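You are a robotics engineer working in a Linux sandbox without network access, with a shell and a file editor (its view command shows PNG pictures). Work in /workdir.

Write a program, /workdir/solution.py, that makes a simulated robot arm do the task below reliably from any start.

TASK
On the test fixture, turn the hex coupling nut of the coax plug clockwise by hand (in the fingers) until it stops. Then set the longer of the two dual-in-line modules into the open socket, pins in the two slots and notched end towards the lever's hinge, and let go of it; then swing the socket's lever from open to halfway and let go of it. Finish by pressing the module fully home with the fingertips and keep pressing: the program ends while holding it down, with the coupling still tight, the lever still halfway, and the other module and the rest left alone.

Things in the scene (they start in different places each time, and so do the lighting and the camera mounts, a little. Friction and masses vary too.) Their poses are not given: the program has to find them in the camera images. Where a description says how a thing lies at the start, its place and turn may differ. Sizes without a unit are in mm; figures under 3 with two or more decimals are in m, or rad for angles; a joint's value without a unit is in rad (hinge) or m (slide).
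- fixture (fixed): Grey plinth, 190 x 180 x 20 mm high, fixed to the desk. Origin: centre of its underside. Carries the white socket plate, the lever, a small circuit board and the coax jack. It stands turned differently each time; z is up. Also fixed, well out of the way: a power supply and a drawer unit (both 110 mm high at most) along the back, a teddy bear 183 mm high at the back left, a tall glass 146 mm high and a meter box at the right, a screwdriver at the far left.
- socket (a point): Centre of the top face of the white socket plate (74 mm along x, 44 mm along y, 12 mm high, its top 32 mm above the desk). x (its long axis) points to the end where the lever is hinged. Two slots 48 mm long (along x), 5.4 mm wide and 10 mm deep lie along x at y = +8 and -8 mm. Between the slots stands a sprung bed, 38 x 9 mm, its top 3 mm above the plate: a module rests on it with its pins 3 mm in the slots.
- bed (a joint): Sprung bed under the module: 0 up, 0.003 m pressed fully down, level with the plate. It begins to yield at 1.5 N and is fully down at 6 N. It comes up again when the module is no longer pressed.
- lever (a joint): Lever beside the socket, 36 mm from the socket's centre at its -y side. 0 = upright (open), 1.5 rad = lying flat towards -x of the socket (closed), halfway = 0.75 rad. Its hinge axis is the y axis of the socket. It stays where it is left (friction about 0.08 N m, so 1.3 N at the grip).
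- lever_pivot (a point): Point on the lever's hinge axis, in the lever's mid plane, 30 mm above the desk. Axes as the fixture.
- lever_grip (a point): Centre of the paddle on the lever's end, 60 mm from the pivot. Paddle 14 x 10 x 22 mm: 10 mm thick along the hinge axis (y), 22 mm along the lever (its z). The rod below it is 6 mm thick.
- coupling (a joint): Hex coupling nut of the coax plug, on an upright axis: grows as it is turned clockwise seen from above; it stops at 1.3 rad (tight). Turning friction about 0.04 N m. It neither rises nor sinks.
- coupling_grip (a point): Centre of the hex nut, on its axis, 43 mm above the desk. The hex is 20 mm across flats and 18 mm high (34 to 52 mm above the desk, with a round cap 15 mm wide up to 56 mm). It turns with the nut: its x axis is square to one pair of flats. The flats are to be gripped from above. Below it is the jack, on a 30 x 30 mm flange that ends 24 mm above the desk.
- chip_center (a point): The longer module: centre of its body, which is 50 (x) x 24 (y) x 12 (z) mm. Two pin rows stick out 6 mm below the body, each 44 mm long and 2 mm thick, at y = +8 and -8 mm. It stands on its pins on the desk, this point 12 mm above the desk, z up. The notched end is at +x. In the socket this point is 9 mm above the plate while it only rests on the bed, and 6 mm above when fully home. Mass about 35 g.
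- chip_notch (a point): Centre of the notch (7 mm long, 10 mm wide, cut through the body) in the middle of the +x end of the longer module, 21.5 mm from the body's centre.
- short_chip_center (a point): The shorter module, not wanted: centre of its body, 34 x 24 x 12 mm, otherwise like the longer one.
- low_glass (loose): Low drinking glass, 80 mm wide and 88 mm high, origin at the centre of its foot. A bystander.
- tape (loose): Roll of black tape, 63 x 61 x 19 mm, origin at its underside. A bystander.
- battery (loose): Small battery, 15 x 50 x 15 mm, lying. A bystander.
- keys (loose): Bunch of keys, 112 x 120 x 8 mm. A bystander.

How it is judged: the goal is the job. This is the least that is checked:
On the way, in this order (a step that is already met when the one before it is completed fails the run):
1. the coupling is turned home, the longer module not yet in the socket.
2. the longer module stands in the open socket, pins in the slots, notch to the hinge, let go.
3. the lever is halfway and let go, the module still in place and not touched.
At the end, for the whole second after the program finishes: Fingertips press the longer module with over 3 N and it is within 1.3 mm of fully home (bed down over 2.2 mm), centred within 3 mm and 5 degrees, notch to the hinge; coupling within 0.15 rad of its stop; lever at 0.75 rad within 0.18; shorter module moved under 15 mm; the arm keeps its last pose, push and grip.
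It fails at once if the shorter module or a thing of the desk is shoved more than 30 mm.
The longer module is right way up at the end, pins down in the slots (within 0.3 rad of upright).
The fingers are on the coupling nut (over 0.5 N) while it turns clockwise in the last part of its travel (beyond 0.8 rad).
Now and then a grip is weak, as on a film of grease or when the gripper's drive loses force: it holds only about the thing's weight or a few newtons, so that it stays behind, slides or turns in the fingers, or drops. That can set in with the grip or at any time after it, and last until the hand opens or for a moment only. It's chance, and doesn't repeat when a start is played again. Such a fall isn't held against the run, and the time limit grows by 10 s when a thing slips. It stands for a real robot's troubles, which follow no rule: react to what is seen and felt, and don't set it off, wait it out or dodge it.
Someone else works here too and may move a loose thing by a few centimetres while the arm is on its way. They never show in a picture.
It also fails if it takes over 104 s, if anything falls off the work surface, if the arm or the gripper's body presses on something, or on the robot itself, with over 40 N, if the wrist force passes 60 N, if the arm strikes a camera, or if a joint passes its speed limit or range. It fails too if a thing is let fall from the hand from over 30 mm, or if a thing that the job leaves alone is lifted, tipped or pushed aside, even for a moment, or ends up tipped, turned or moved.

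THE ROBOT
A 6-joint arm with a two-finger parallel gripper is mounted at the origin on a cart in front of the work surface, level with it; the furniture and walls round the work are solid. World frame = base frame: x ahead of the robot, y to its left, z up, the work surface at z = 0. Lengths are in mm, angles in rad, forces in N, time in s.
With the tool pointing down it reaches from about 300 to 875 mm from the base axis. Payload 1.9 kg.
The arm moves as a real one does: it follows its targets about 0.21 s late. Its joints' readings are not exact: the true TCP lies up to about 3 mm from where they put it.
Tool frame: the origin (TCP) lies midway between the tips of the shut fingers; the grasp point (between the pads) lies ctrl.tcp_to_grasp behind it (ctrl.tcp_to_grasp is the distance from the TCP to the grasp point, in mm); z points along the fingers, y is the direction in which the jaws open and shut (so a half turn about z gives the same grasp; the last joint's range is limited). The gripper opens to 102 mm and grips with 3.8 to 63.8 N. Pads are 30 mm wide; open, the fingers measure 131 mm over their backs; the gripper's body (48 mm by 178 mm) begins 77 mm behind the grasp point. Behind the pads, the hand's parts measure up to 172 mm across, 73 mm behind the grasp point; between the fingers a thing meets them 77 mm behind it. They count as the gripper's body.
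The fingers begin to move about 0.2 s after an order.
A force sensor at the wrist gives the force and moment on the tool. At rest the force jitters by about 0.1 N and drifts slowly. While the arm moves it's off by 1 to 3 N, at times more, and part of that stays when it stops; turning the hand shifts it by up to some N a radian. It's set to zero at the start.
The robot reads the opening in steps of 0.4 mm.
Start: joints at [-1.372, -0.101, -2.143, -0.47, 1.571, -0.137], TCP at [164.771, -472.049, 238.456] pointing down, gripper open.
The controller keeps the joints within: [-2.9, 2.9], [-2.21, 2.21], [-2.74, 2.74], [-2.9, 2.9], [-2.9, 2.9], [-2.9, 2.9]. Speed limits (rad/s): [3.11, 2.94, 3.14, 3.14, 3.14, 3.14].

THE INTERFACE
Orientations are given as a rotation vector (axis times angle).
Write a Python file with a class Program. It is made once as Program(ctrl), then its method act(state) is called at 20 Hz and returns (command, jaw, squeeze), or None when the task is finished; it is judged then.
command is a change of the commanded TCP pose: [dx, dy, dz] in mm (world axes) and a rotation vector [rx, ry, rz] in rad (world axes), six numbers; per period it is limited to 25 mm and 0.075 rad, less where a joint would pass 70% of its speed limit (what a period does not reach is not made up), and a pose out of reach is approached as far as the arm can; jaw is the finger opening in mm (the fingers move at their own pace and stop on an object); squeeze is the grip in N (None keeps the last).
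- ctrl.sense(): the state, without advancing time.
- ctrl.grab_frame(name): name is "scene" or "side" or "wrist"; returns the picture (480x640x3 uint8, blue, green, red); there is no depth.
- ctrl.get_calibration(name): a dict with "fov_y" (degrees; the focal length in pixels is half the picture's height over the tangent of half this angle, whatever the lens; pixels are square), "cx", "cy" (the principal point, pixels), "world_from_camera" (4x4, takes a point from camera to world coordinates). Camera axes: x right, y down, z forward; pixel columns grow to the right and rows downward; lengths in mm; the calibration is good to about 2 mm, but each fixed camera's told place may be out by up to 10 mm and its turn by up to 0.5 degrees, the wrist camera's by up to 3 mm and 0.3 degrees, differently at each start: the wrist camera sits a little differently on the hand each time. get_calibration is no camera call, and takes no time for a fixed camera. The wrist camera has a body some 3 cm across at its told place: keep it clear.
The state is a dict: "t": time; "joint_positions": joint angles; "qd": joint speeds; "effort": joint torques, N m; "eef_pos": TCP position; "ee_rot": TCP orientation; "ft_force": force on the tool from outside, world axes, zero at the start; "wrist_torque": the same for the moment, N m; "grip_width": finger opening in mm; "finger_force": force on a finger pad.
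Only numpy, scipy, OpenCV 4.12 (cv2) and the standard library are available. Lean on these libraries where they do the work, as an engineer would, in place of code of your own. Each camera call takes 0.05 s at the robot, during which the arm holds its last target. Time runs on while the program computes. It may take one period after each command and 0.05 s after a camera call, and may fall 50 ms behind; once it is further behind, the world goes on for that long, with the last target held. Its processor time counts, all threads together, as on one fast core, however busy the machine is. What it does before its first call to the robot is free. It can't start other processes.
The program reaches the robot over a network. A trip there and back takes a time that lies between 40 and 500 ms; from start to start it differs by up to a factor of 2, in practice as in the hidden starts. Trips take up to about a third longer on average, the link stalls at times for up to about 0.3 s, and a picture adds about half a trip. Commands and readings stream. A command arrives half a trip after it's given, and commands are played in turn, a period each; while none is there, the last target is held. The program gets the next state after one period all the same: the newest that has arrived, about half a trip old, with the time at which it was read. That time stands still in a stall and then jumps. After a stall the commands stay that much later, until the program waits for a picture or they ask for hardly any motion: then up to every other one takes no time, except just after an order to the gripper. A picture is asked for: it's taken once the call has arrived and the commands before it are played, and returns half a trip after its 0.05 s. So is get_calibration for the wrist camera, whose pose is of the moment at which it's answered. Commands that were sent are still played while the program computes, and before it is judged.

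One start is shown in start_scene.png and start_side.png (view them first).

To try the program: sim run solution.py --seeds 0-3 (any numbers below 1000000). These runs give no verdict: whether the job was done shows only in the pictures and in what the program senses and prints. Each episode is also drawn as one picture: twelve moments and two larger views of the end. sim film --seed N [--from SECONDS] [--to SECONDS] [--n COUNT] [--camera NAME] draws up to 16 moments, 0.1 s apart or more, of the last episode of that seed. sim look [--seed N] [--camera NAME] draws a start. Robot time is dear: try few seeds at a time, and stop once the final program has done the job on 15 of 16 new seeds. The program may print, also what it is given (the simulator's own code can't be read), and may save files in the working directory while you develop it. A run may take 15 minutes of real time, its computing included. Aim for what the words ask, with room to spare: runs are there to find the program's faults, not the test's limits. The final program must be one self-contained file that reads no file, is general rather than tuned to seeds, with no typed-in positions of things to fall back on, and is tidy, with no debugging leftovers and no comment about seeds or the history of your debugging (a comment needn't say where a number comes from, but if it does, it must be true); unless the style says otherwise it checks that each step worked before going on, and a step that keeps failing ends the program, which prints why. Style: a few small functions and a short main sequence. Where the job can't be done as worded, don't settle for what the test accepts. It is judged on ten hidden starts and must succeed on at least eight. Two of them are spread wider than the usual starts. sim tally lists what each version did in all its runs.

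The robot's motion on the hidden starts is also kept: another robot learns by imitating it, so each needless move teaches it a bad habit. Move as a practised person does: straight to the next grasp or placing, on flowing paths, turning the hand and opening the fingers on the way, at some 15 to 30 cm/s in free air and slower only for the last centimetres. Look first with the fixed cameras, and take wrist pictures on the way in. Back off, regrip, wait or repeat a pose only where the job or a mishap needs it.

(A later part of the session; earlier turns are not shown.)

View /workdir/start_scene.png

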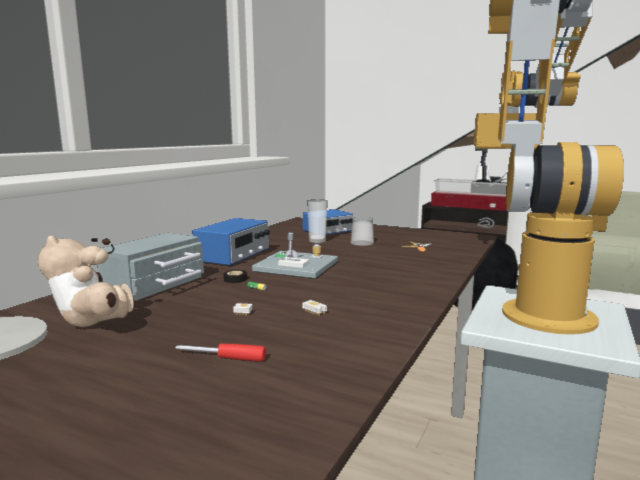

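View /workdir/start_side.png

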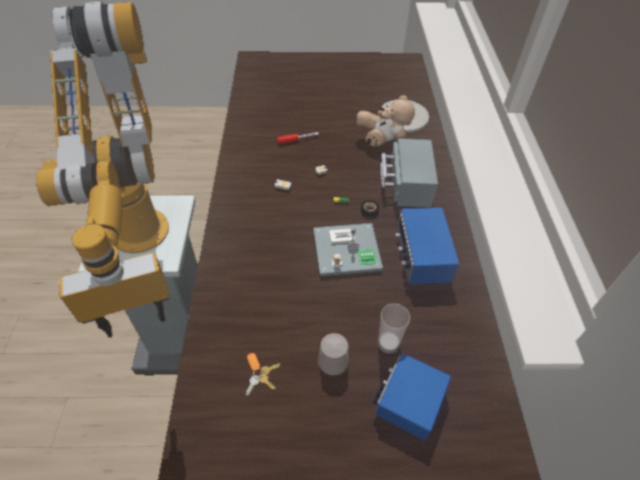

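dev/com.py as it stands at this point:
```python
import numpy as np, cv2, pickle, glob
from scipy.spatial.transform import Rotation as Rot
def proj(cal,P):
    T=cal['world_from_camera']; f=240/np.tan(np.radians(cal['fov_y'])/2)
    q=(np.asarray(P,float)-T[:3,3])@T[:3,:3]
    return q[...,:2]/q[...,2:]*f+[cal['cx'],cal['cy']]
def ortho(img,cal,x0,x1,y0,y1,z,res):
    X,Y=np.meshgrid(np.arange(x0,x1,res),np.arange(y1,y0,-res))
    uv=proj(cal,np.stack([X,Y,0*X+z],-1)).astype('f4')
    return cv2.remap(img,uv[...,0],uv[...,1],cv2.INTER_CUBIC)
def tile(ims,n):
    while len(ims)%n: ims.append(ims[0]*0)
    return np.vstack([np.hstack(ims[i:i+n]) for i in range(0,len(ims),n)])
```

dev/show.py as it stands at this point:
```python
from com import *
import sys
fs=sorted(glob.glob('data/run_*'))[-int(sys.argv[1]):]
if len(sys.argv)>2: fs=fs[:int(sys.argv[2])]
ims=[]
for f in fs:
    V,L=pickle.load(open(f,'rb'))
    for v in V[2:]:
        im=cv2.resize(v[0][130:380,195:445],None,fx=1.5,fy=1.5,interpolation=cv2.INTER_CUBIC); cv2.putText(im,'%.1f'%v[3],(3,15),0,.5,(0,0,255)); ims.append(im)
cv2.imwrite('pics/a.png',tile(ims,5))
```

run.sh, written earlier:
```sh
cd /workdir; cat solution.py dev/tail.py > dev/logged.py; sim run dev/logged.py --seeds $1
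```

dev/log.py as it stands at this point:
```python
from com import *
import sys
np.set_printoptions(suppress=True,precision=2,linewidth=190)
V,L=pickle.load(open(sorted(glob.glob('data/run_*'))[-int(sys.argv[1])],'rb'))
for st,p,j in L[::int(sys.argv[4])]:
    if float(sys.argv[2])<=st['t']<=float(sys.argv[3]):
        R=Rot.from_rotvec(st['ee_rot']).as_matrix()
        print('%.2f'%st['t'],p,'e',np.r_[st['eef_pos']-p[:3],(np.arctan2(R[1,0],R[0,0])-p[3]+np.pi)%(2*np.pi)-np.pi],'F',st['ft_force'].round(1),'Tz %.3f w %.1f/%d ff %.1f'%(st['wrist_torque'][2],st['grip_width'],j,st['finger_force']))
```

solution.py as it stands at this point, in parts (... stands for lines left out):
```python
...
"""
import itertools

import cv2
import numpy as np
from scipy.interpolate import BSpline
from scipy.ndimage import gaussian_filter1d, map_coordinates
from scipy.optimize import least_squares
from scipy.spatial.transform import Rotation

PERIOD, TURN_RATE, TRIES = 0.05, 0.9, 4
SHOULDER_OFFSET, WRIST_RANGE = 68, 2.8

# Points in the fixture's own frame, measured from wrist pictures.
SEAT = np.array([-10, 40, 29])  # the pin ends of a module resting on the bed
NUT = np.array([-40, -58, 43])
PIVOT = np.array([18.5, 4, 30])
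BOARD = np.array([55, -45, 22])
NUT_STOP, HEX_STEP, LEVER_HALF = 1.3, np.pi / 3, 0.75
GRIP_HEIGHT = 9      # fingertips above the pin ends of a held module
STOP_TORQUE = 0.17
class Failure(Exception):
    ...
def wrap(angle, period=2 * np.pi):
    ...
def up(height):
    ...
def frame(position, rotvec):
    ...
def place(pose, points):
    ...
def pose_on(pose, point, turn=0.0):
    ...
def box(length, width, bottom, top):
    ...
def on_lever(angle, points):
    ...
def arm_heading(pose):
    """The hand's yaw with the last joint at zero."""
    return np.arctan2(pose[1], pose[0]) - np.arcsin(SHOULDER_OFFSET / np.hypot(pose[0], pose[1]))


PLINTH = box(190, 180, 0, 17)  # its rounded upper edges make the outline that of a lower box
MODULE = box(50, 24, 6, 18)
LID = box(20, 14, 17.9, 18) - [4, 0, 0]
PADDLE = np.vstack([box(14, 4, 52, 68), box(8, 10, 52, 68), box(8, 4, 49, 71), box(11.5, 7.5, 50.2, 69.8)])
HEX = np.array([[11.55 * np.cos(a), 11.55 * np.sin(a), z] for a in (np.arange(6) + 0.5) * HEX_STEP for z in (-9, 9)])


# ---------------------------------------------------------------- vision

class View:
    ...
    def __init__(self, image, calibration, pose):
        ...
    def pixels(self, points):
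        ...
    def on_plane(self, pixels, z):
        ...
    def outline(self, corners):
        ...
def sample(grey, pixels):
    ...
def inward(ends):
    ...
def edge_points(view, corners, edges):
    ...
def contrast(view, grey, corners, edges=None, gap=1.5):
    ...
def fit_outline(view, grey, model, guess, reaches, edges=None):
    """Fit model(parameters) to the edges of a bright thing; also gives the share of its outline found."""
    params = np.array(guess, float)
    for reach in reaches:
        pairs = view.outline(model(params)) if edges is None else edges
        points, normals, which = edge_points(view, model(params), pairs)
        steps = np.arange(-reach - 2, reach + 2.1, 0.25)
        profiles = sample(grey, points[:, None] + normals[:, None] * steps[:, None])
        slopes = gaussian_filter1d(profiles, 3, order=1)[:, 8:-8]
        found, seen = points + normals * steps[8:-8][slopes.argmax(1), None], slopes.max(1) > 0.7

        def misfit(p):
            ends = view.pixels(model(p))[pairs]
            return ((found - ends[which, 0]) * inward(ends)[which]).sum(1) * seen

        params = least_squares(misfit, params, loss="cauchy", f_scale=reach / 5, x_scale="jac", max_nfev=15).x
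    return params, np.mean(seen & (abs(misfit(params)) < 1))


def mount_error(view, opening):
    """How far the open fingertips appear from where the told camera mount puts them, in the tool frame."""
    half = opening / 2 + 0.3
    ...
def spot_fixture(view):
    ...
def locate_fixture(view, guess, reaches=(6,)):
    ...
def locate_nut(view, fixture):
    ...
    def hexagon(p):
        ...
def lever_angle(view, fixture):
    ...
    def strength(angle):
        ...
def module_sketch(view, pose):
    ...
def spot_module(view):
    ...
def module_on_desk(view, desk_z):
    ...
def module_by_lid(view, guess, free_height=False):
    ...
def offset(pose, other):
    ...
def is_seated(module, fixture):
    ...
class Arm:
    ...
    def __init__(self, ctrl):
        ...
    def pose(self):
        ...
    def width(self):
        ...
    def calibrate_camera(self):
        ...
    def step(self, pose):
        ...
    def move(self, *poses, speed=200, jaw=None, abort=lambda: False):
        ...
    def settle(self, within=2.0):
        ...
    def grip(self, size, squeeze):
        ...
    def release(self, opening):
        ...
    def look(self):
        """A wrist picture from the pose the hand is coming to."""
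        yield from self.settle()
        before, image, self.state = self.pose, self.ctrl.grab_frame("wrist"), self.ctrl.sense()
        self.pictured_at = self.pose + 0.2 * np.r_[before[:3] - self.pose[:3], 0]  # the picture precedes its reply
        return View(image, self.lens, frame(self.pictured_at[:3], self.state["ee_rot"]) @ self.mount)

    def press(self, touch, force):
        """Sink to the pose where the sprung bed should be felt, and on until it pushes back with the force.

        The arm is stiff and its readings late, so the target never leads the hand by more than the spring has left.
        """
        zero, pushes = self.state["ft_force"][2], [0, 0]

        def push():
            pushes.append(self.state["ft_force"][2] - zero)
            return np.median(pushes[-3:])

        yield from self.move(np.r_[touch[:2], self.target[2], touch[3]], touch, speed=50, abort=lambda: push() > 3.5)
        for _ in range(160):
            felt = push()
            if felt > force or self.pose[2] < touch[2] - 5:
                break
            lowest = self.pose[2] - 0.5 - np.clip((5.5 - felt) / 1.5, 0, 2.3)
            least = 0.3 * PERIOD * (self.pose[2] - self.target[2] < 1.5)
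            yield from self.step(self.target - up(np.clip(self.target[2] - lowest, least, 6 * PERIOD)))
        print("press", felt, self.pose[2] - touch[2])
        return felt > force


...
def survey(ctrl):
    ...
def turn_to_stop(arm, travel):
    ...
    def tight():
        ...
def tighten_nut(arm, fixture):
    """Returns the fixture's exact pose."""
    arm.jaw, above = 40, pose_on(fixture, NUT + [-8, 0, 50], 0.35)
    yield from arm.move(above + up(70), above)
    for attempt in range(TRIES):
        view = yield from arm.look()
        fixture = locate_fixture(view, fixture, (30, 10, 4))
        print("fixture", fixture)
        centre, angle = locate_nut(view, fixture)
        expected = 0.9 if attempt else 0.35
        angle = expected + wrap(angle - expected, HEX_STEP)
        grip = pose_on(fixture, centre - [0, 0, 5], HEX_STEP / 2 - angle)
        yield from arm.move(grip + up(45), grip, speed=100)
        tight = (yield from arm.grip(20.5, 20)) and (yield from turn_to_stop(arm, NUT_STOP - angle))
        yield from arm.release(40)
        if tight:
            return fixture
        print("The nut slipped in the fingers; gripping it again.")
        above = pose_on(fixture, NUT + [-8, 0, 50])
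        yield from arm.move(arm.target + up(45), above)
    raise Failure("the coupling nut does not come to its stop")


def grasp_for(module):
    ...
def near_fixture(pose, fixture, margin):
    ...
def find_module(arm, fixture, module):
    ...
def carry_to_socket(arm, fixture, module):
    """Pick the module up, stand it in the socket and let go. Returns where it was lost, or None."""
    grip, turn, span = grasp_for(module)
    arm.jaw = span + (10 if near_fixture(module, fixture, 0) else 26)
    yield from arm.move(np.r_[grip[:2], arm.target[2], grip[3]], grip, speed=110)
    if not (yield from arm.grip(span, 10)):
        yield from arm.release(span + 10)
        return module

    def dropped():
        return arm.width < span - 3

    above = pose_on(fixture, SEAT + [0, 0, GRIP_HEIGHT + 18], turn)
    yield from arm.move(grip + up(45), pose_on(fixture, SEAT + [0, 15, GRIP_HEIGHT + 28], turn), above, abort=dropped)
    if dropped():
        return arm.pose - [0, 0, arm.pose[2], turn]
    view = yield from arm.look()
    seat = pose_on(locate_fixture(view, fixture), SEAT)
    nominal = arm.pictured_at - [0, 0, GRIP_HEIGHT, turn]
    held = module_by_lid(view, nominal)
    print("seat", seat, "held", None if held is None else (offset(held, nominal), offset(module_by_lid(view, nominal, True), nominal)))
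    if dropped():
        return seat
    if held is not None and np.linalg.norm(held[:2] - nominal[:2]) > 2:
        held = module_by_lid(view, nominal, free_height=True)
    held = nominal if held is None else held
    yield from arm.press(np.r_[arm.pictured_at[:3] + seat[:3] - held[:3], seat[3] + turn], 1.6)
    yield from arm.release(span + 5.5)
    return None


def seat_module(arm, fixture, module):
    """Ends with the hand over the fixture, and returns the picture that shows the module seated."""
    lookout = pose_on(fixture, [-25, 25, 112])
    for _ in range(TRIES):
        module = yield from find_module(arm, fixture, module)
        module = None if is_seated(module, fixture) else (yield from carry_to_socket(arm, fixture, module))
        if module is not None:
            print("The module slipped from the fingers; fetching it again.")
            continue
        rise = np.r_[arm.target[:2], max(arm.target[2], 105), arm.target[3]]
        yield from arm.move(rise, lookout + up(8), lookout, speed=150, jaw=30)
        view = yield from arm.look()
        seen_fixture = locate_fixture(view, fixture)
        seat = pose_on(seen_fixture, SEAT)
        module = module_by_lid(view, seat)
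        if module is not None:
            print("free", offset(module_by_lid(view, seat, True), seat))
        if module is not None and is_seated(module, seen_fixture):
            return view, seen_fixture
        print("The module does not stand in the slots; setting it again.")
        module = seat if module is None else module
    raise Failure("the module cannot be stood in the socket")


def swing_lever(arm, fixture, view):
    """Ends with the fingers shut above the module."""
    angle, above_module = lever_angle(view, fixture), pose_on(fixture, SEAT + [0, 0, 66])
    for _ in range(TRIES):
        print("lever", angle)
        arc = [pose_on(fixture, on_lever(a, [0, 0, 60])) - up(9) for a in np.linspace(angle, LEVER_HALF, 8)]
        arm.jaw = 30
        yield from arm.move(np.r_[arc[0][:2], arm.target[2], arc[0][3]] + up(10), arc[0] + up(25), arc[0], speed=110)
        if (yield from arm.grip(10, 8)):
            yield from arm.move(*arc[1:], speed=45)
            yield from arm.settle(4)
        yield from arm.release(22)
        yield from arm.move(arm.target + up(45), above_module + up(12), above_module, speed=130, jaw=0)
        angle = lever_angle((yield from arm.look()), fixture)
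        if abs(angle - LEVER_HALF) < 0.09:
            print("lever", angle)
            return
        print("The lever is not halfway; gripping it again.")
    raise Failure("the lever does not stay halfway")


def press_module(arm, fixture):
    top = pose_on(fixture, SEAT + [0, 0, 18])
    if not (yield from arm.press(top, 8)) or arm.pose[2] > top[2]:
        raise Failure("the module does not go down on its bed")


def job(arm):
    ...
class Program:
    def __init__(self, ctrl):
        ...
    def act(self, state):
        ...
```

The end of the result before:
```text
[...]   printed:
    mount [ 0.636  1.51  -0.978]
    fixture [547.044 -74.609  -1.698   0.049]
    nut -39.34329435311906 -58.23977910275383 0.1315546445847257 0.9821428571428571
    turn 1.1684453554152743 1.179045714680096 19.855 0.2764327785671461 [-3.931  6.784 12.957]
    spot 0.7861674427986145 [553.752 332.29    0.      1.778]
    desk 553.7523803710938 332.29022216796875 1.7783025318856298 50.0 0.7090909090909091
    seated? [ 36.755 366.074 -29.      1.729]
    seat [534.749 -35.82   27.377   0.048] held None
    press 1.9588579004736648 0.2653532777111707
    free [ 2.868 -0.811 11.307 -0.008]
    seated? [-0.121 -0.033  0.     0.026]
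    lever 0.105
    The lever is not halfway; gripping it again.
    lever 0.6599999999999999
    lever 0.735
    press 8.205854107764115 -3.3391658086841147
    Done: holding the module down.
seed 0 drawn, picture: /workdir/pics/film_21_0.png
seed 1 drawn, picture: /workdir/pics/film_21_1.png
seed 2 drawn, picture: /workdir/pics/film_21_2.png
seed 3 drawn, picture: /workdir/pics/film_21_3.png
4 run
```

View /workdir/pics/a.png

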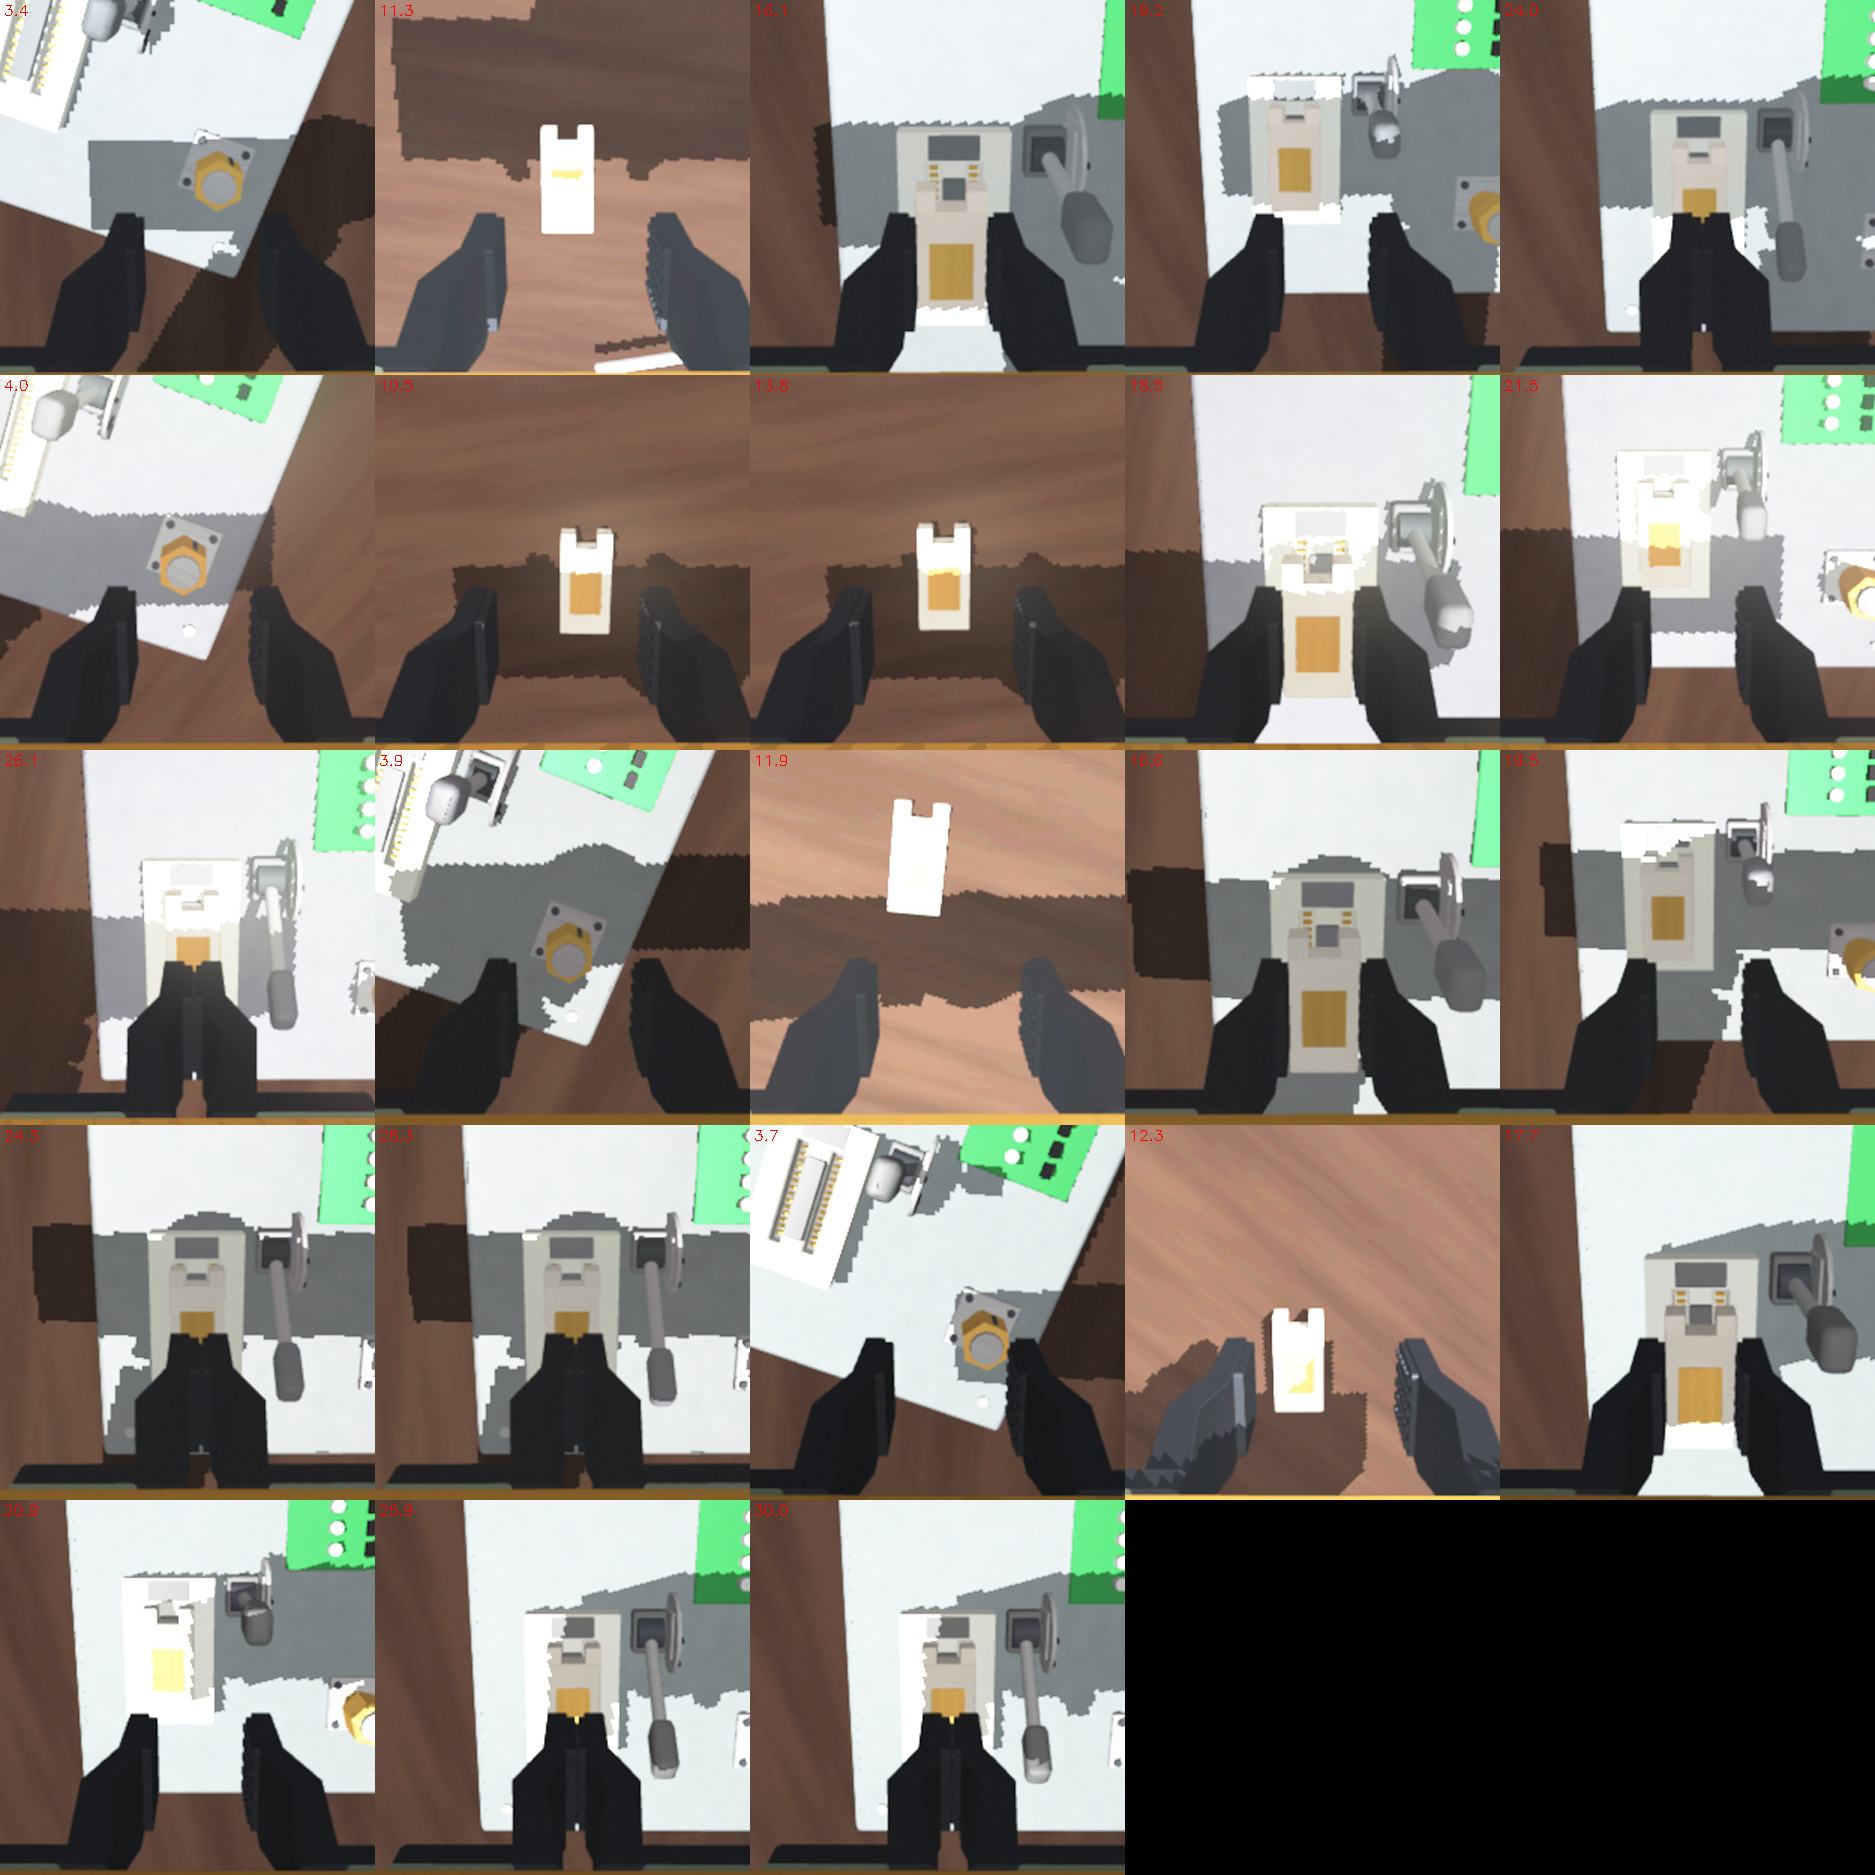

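```bash
cd /workdir; cat > dev/ed.py <<'E'
s=open('/workdir/solution.py').read()
def rep(a,b):
    global s
    assert s.count(a)==1,a
    s=s.replace(a,b); open('/workdir/solution.py','w').write(s)
E
cat > dev/e2.py <<'E'
from ed import rep
rep('''        params = least_squares(misfit, params, loss="cauchy", f_scale=reach / 5, x_scale="jac", max_nfev=15).x
''','''        jacobian = approx_fprime(params, misfit, 1e-5)
        for scale in reach * np.array([1, 0.5, 0.3, 0.2]):  # stray points count for less and less
            error = misfit(params)
            weight = 1 / np.hypot(1, error / scale)
            params -= np.linalg.lstsq(jacobian * weight[:, None], error * weight, rcond=1e-4)[0]
''')
rep("import least_squares","import approx_fprime")
E
python3 dev/e2.py; cat > dev/t3.py <<'E'
from com import *
import sys,time; sys.path.insert(0,'/workdir')
from solution import *
np.set_printoptions(suppress=True,precision=3,linewidth=150)
for f in sorted(glob.glob('data/run_*'))[2:]:
    V,L=pickle.load(open(f,'rb')); W=[View(*v[:3]) for v in V]
    fx=locate_fixture(W[2],spot_fixture(W[1]),(30,10,4)); print('----',fx); locate_nut(W[2],fx)
    module_on_desk(W[3],fx[2])
    for v,vv in zip(W[4:],V[4:]):
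        st=[l[0] for l in L if l[0]['t']<=vv[3]][-1]
        if abs(st['grip_width']-24)<1:
            x=Rot.from_rotvec(st['ee_rot']).apply([1,0,0]); g=np.r_[st['eef_pos']-[0,0,9],np.arctan2(x[1],x[0])]
        elif abs(st['grip_width']-30)<1: g=pose_on(locate_fixture(v,fx),SEAT)
        else: continue
        p,q=fit_outline(v,v.red-v.blue,lambda p:place(g+[p[0],p[1],0,p[2]],box(p[3],p[4],17.9,18)),[0,0,0,20,14],(12,4,2,2))
        m=module_by_lid(v,g)
        print(st['grip_width'],offset(g+[p[0],p[1],0,p[2]],g),p[3:],q,m if m is None else offset(m,g))
E
python3 dev/t3.py
```

```text
---- [ 513.234 -129.497   -1.825   -0.346]
nut -39.381568646100746 -58.258691852112044 0.23384453927374904 0.9629629629629629
spot 0.8197890520095825 [602.717 379.949   0.      4.838]
desk 602.2798367575698 379.7615916536371 4.8310384256868915 50.558466471593164 0.9411764705882353
23.826 [-3.537 -0.528  0.     0.003] [20.84  14.763] 1.0 [ 0.626 -0.515  0.     0.004]
29.963 [-3.842 -0.418  0.     0.003] [20.92  14.767] 1.0 [ 0.394 -0.352  0.     0.026]
---- [571.469  18.079  -1.725   0.307]
nut -39.49941415341746 -58.22144562273995 0.17615768925912287 0.9818181818181818
spot 0.8997197151184082 [612.151 238.516   0.      4.547]
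desk 612.6942378439135 240.70106475307756 4.538406957936985 49.5856256905595 0.94
23.826 [-3.702 -0.336  0.     0.007] [20.679 14.799] 1.0 [ 0.343 -0.313  0.     0.006]
29.963 [-4.065 -0.502  0.     0.008] [20.583 14.568] 1.0 [-0.004 -0.553  0.     0.008]
---- [547.047 -74.614  -1.708   0.049]
nut -39.33592892312745 -58.239687267551105 0.13034754861617395 0.9821428571428571
spot 0.7861674427986145 [553.752 332.29    0.      1.778]
desk 553.8165571417502 331.5557910473516 1.7786129497637695 50.068523798909055 0.9363636363636364
23.826 [-4.357 -0.673  0.    -0.   ] [20.896 14.815] 1.0 [-0.18  -0.676  0.     0.   ]
29.963 [-4.454 -0.127  0.    -0.005] [20.916 14.748] 1.0 [-0.279 -0.05   0.     0.019]
---- [502.266 -50.25   -2.166  -0.297]
nut -39.69969728208899 -58.029728039707315 0.07156344349113142 0.9464285714285714
spot 0.8521629571914673 [613.08  287.195   0.      2.256]
desk 612.9494273255644 287.0452445924667 2.2530884966605473 50.260309684871 0.94
23.826 [-3.578 -0.256  0.    -0.007] [20.721 14.823] 1.0 [ 0.518 -0.315  0.    -0.01 ]
29.963 [-3.693 -0.101  0.    -0.004] [20.369 14.39 ] 1.0 [ 0.414 -0.082  0.    -0.   ]
```

```bash
cd /workdir; cat > dev/e3.py <<'E'
from ed import rep
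rep("LID = box(20, 14, 17.9, 18)","LID = box(20.7, 14.7, 17.9, 18)")
rep('''def press(self, touch, force):
        """Sink to the pose where the sprung bed should be felt, and on until it pushes back with the force.
''','''def press(self, touch, force, depth):
        """Sink to where the sprung bed should be felt, then at most depth further until it pushes back with the force.
''')
rep('''if felt > force or self.pose[2] < touch[2] - 5:''','''if felt > force or self.pose[2] < touch[2] - depth + 1:''')
rep('''            yield from self.step(self.target - up(np.clip(self.target[2] - lowest, least, 6 * PERIOD)))
''','''            sink = min(np.clip(self.target[2] - lowest, least, 6 * PERIOD), self.target[2] - touch[2] + depth)
            yield from self.step(self.target - up(sink))
''')
rep("seat[3] + turn], 1.6)","seat[3] + turn], force=1.6, depth=3.5)")
rep("arm.press(top, 8)","arm.press(top, force=8, depth=7)")
rep('''        arc = [pose_on(fixture, on_lever(a, [0, 0, 60])) - up(9) for a in np.linspace(angle, LEVER_HALF, 8)]
''','''        aim = LEVER_HALF + 0.12 * (LEVER_HALF - angle)  # the paddle lags a little as it rolls between the pads
        arc = [pose_on(fixture, on_lever(a, [0, 0, 60])) - up(9) for a in np.linspace(angle, aim, 8)]
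''')
rep("NUT + [-8, 0, 50], 0.35","NUT + [-15, 0, 50], 0.35")
rep("NUT + [-8, 0, 50])","NUT + [-15, 0, 50])")
rep('''"held", None if held is None else (offset(held, nominal), offset(module_by_lid(view, nominal, True), nominal)))''','''"held", None if held is None else offset(held, nominal))''')
rep('''        if module is not None:
            print("free", offset(module_by_lid(view, seat, True), seat))
''','')
E
python3 dev/e3.py; sh dev/run.sh 4-9 | grep -v -e drawn -e spot; python3 dev/show.py 6
```

View /workdir/pics/a.png

```text
seed 4: ran (32.71 s, 0.41 s of it while the program computed)
  peaks (forces smoothed over 0.04 s; joint_speed as a share of its limit): {'wrist_N': 11.6, 'joint_speed': 0.51}
  printed:
    mount [0.863 1.475 2.77 ]
    fixture [618.159 -53.843  -1.918  -0.299]
    nut -39.677967991311434 -58.119788417078176 0.1778218127702782 0.9814814814814815
    turn 1.1221781872297218 1.1301927016880473 19.855 0.3774463731048691 [1.979 7.337 2.664]
    desk 663.9057505086988 265.33601839028023 4.792333776811997 50.10941834624659 0.94
    seated? [-40.45  278.47  -29.     -1.191]
    The module slipped from the fingers; fetching it again.
    desk 663.0225361621187 265.4059698554715 4.802702214527557 50.21023442421575 0.9411764705882353
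    seated? [-41.314 278.276 -29.     -1.181]
    seat [620.252 -13.107  27.644  -0.299] held [0.556 0.227 0.    0.002]
    press 1.8602406133633749 -0.3369111482451643
    seated? [-0.057 -0.583  0.     0.001]
    lever 0.03
    lever 0.72
    press 8.190298150273822 -3.6329350981176987
    Done: holding the module down.
seed 5: ran (28.27 s, 0.16 s of it while the program computed)
  peaks (forces smoothed over 0.04 s; joint_speed as a share of its limit): {'wrist_N': 19.81, 'joint_speed': 0.56}
  printed:
    mount [2.619 2.25  1.529]
    fixture [608.656 -95.791  -2.468  -0.162]
    nut -39.65783832225841 -58.27643484207195 0.2422765838059642 0.9444444444444444
    turn 1.0577234161940359 1.0602316437341166 19.855 0.231134506551954 [-1.779 10.047  5.579]
    desk 515.1473359096459 141.27303839368332 3.880935664713844 47.95655477462321 0.9285714285714286
    seated? [-120.417  178.94   -29.      -2.241]
    seat [604.415 -54.667  27.554  -0.16 ] held [ 0.542  0.273  0.    -0.003]
    press 1.9296043254502102 -0.9811974549892497
    seated? [ 0.335 -0.281  0.    -0.006]
    lever 0.0
    lever 0.75
    press 8.076809048006023 -3.305319737982174
    Done: holding the module down.
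seed 6: ran (26.8 s, 0.15 s of it while the program computed)
  peaks (forces smoothed over 0.04 s; joint_speed as a share of its limit): {'wrist_N': 15.05, 'joint_speed': 0.39}
  printed:
    mount [ 0.3    2.331 -1.774]
    fixture [494.19  -47.172  -1.894  -0.096]
    nut -39.56151588651981 -58.23578509858292 0.19463294926504313 0.9636363636363636
    turn 1.105367050734957 1.1006595717410885 19.855 0.20281852351263954 [-0.186  8.685  7.583]
    desk 432.38767479801606 288.3724417400124 0.11886061635729005 50.10932179119283 0.94
    seated? [-83.599 288.099 -29.      0.215]
    seat [487.863  -6.995  27.554  -0.096] held [0.749 0.216 0.    0.001]
    press 1.7932982473468841 -0.46984344834466896
    seated? [ 0.142 -0.552  0.     0.   ]
    lever 0.06
    lever 0.735
    press 8.70778025639667 -3.2042584775860448
    Done: holding the module down.
seed 7: ran (28.95 s, 0.19 s of it while the program computed)
  peaks (forces smoothed over 0.04 s; joint_speed as a share of its limit): {'wrist_N': 14.19, 'joint_speed': 0.48}
  printed:
    mount [ 0.184  0.702 -0.291]
    fixture [548.449  10.419  -2.448  -0.199]
    nut -39.59428480318743 -58.10317324469967 0.16918806154054808 0.9629629629629629
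    turn 1.130811938459452 1.1380697427303925 19.855 0.32201910156799995 [ 3.411 10.365  0.275]
    desk 534.9842769798578 213.62623199844882 4.61583567902769 47.806920114864404 0.9285714285714286
    seated? [-43.289 156.557 -29.     -1.469]
    seat [546.547  51.318  27.89   -0.197] held [0.972 0.268 0.    0.001]
    press 1.6381999928724529 -1.3332387319894252
    seated? [ 0.259 -0.453  0.     0.004]
    lever 0.06
    lever 0.735
    press 8.2762661802303 -3.5251625861588067
    Done: holding the module down.
seed 8: ran (31.59 s, 0.49 s of it while the program computed)
  peaks (forces smoothed over 0.04 s; joint_speed as a share of its limit): {'wrist_N': 27.8, 'joint_speed': 0.41}; upsets: ['chip was moved 16 mm at 10.5 s']
  printed:
    mount [-0.386  0.553 -0.393]
    fixture [ 640.758 -153.355   -2.291    0.191]
    nut -39.781754185290346 -58.24004693456775 0.20715644208699754 0.9814814814814815
    turn 1.0928435579130025 1.093447511002104 19.855 0.1700735498448974 [-16.644  10.744  16.444]
    desk 481.25161705703886 248.7633955497909 3.3104337352369604 50.64295163847727 0.9345794392523364
    seated? [-70.41 385.06 -29.     3.12]
    seat [ 622.671 -115.278   27.183    0.191] held [ 0.273 -0.305  0.     0.005]
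    press 1.9856073002771517 -0.44762022673324964
    seated? [-0.275  0.147  0.    -0.004]
    lever 0.06
    lever 0.765
    press 8.018609347751557 -2.571523899247971
    Done: holding the module down.
seed 9: ran (40.67 s, 0.23 s of it while the program computed)
  peaks (forces smoothed over 0.04 s; joint_speed as a share of its limit): {'wrist_N': 33.31, 'joint_speed': 0.39}; upsets: ['chip was moved 22 mm at 9.6 s']
  printed:
    mount [ 0.522  2.748 -0.395]
    fixture [ 501.247 -174.508   -1.969    0.186]
    nut -40.082894424524326 -58.402785584127436 0.11562955928645481 0.9629629629629629
    turn 1.1843704407135451 1.1828551355154309 19.855 0.2419915316049791 [-14.251  13.184  20.051]
    desk 364.51182707811705 304.704411007428 0.515956852717895 50.069622303436155 0.94
    seated? [-35.966 456.214 -29.      0.33 ]
    seat [ 483.128 -137.868   27.656    0.185] held [ 0.337  0.267  0.    -0.003]
    press 1.7578780027256002 -0.6151077543561385
    The module does not stand in the slots; setting it again.
    seated? [-2.064 -1.101 -3.381 -0.006]
    seat [ 483.169 -137.755   27.754    0.186] held [-0.738  0.21   0.     0.   ]
    press 0.12340814713371406 -2.6527849758563136
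    The module does not stand in the slots; setting it again.
    seated? [-0.876 -0.887 -4.23  -0.005]
    seat [ 483.183 -137.735   27.814    0.185] held [-0.862  0.222  0.     0.002]
    press 0.050871555395941015 -2.6545047512671403
    The module does not stand in the slots; setting it again.
    seated? [-0.4   -0.84  -3.464  0.007]
    seat [ 483.191 -137.764   27.778    0.185] held [-0.388  0.239  0.     0.003]
    press 0.031709642698426466 -2.73406096262471
    The module does not stand in the slots; setting it again.
    Stopped: the module cannot be stood in the socket
6 run
```

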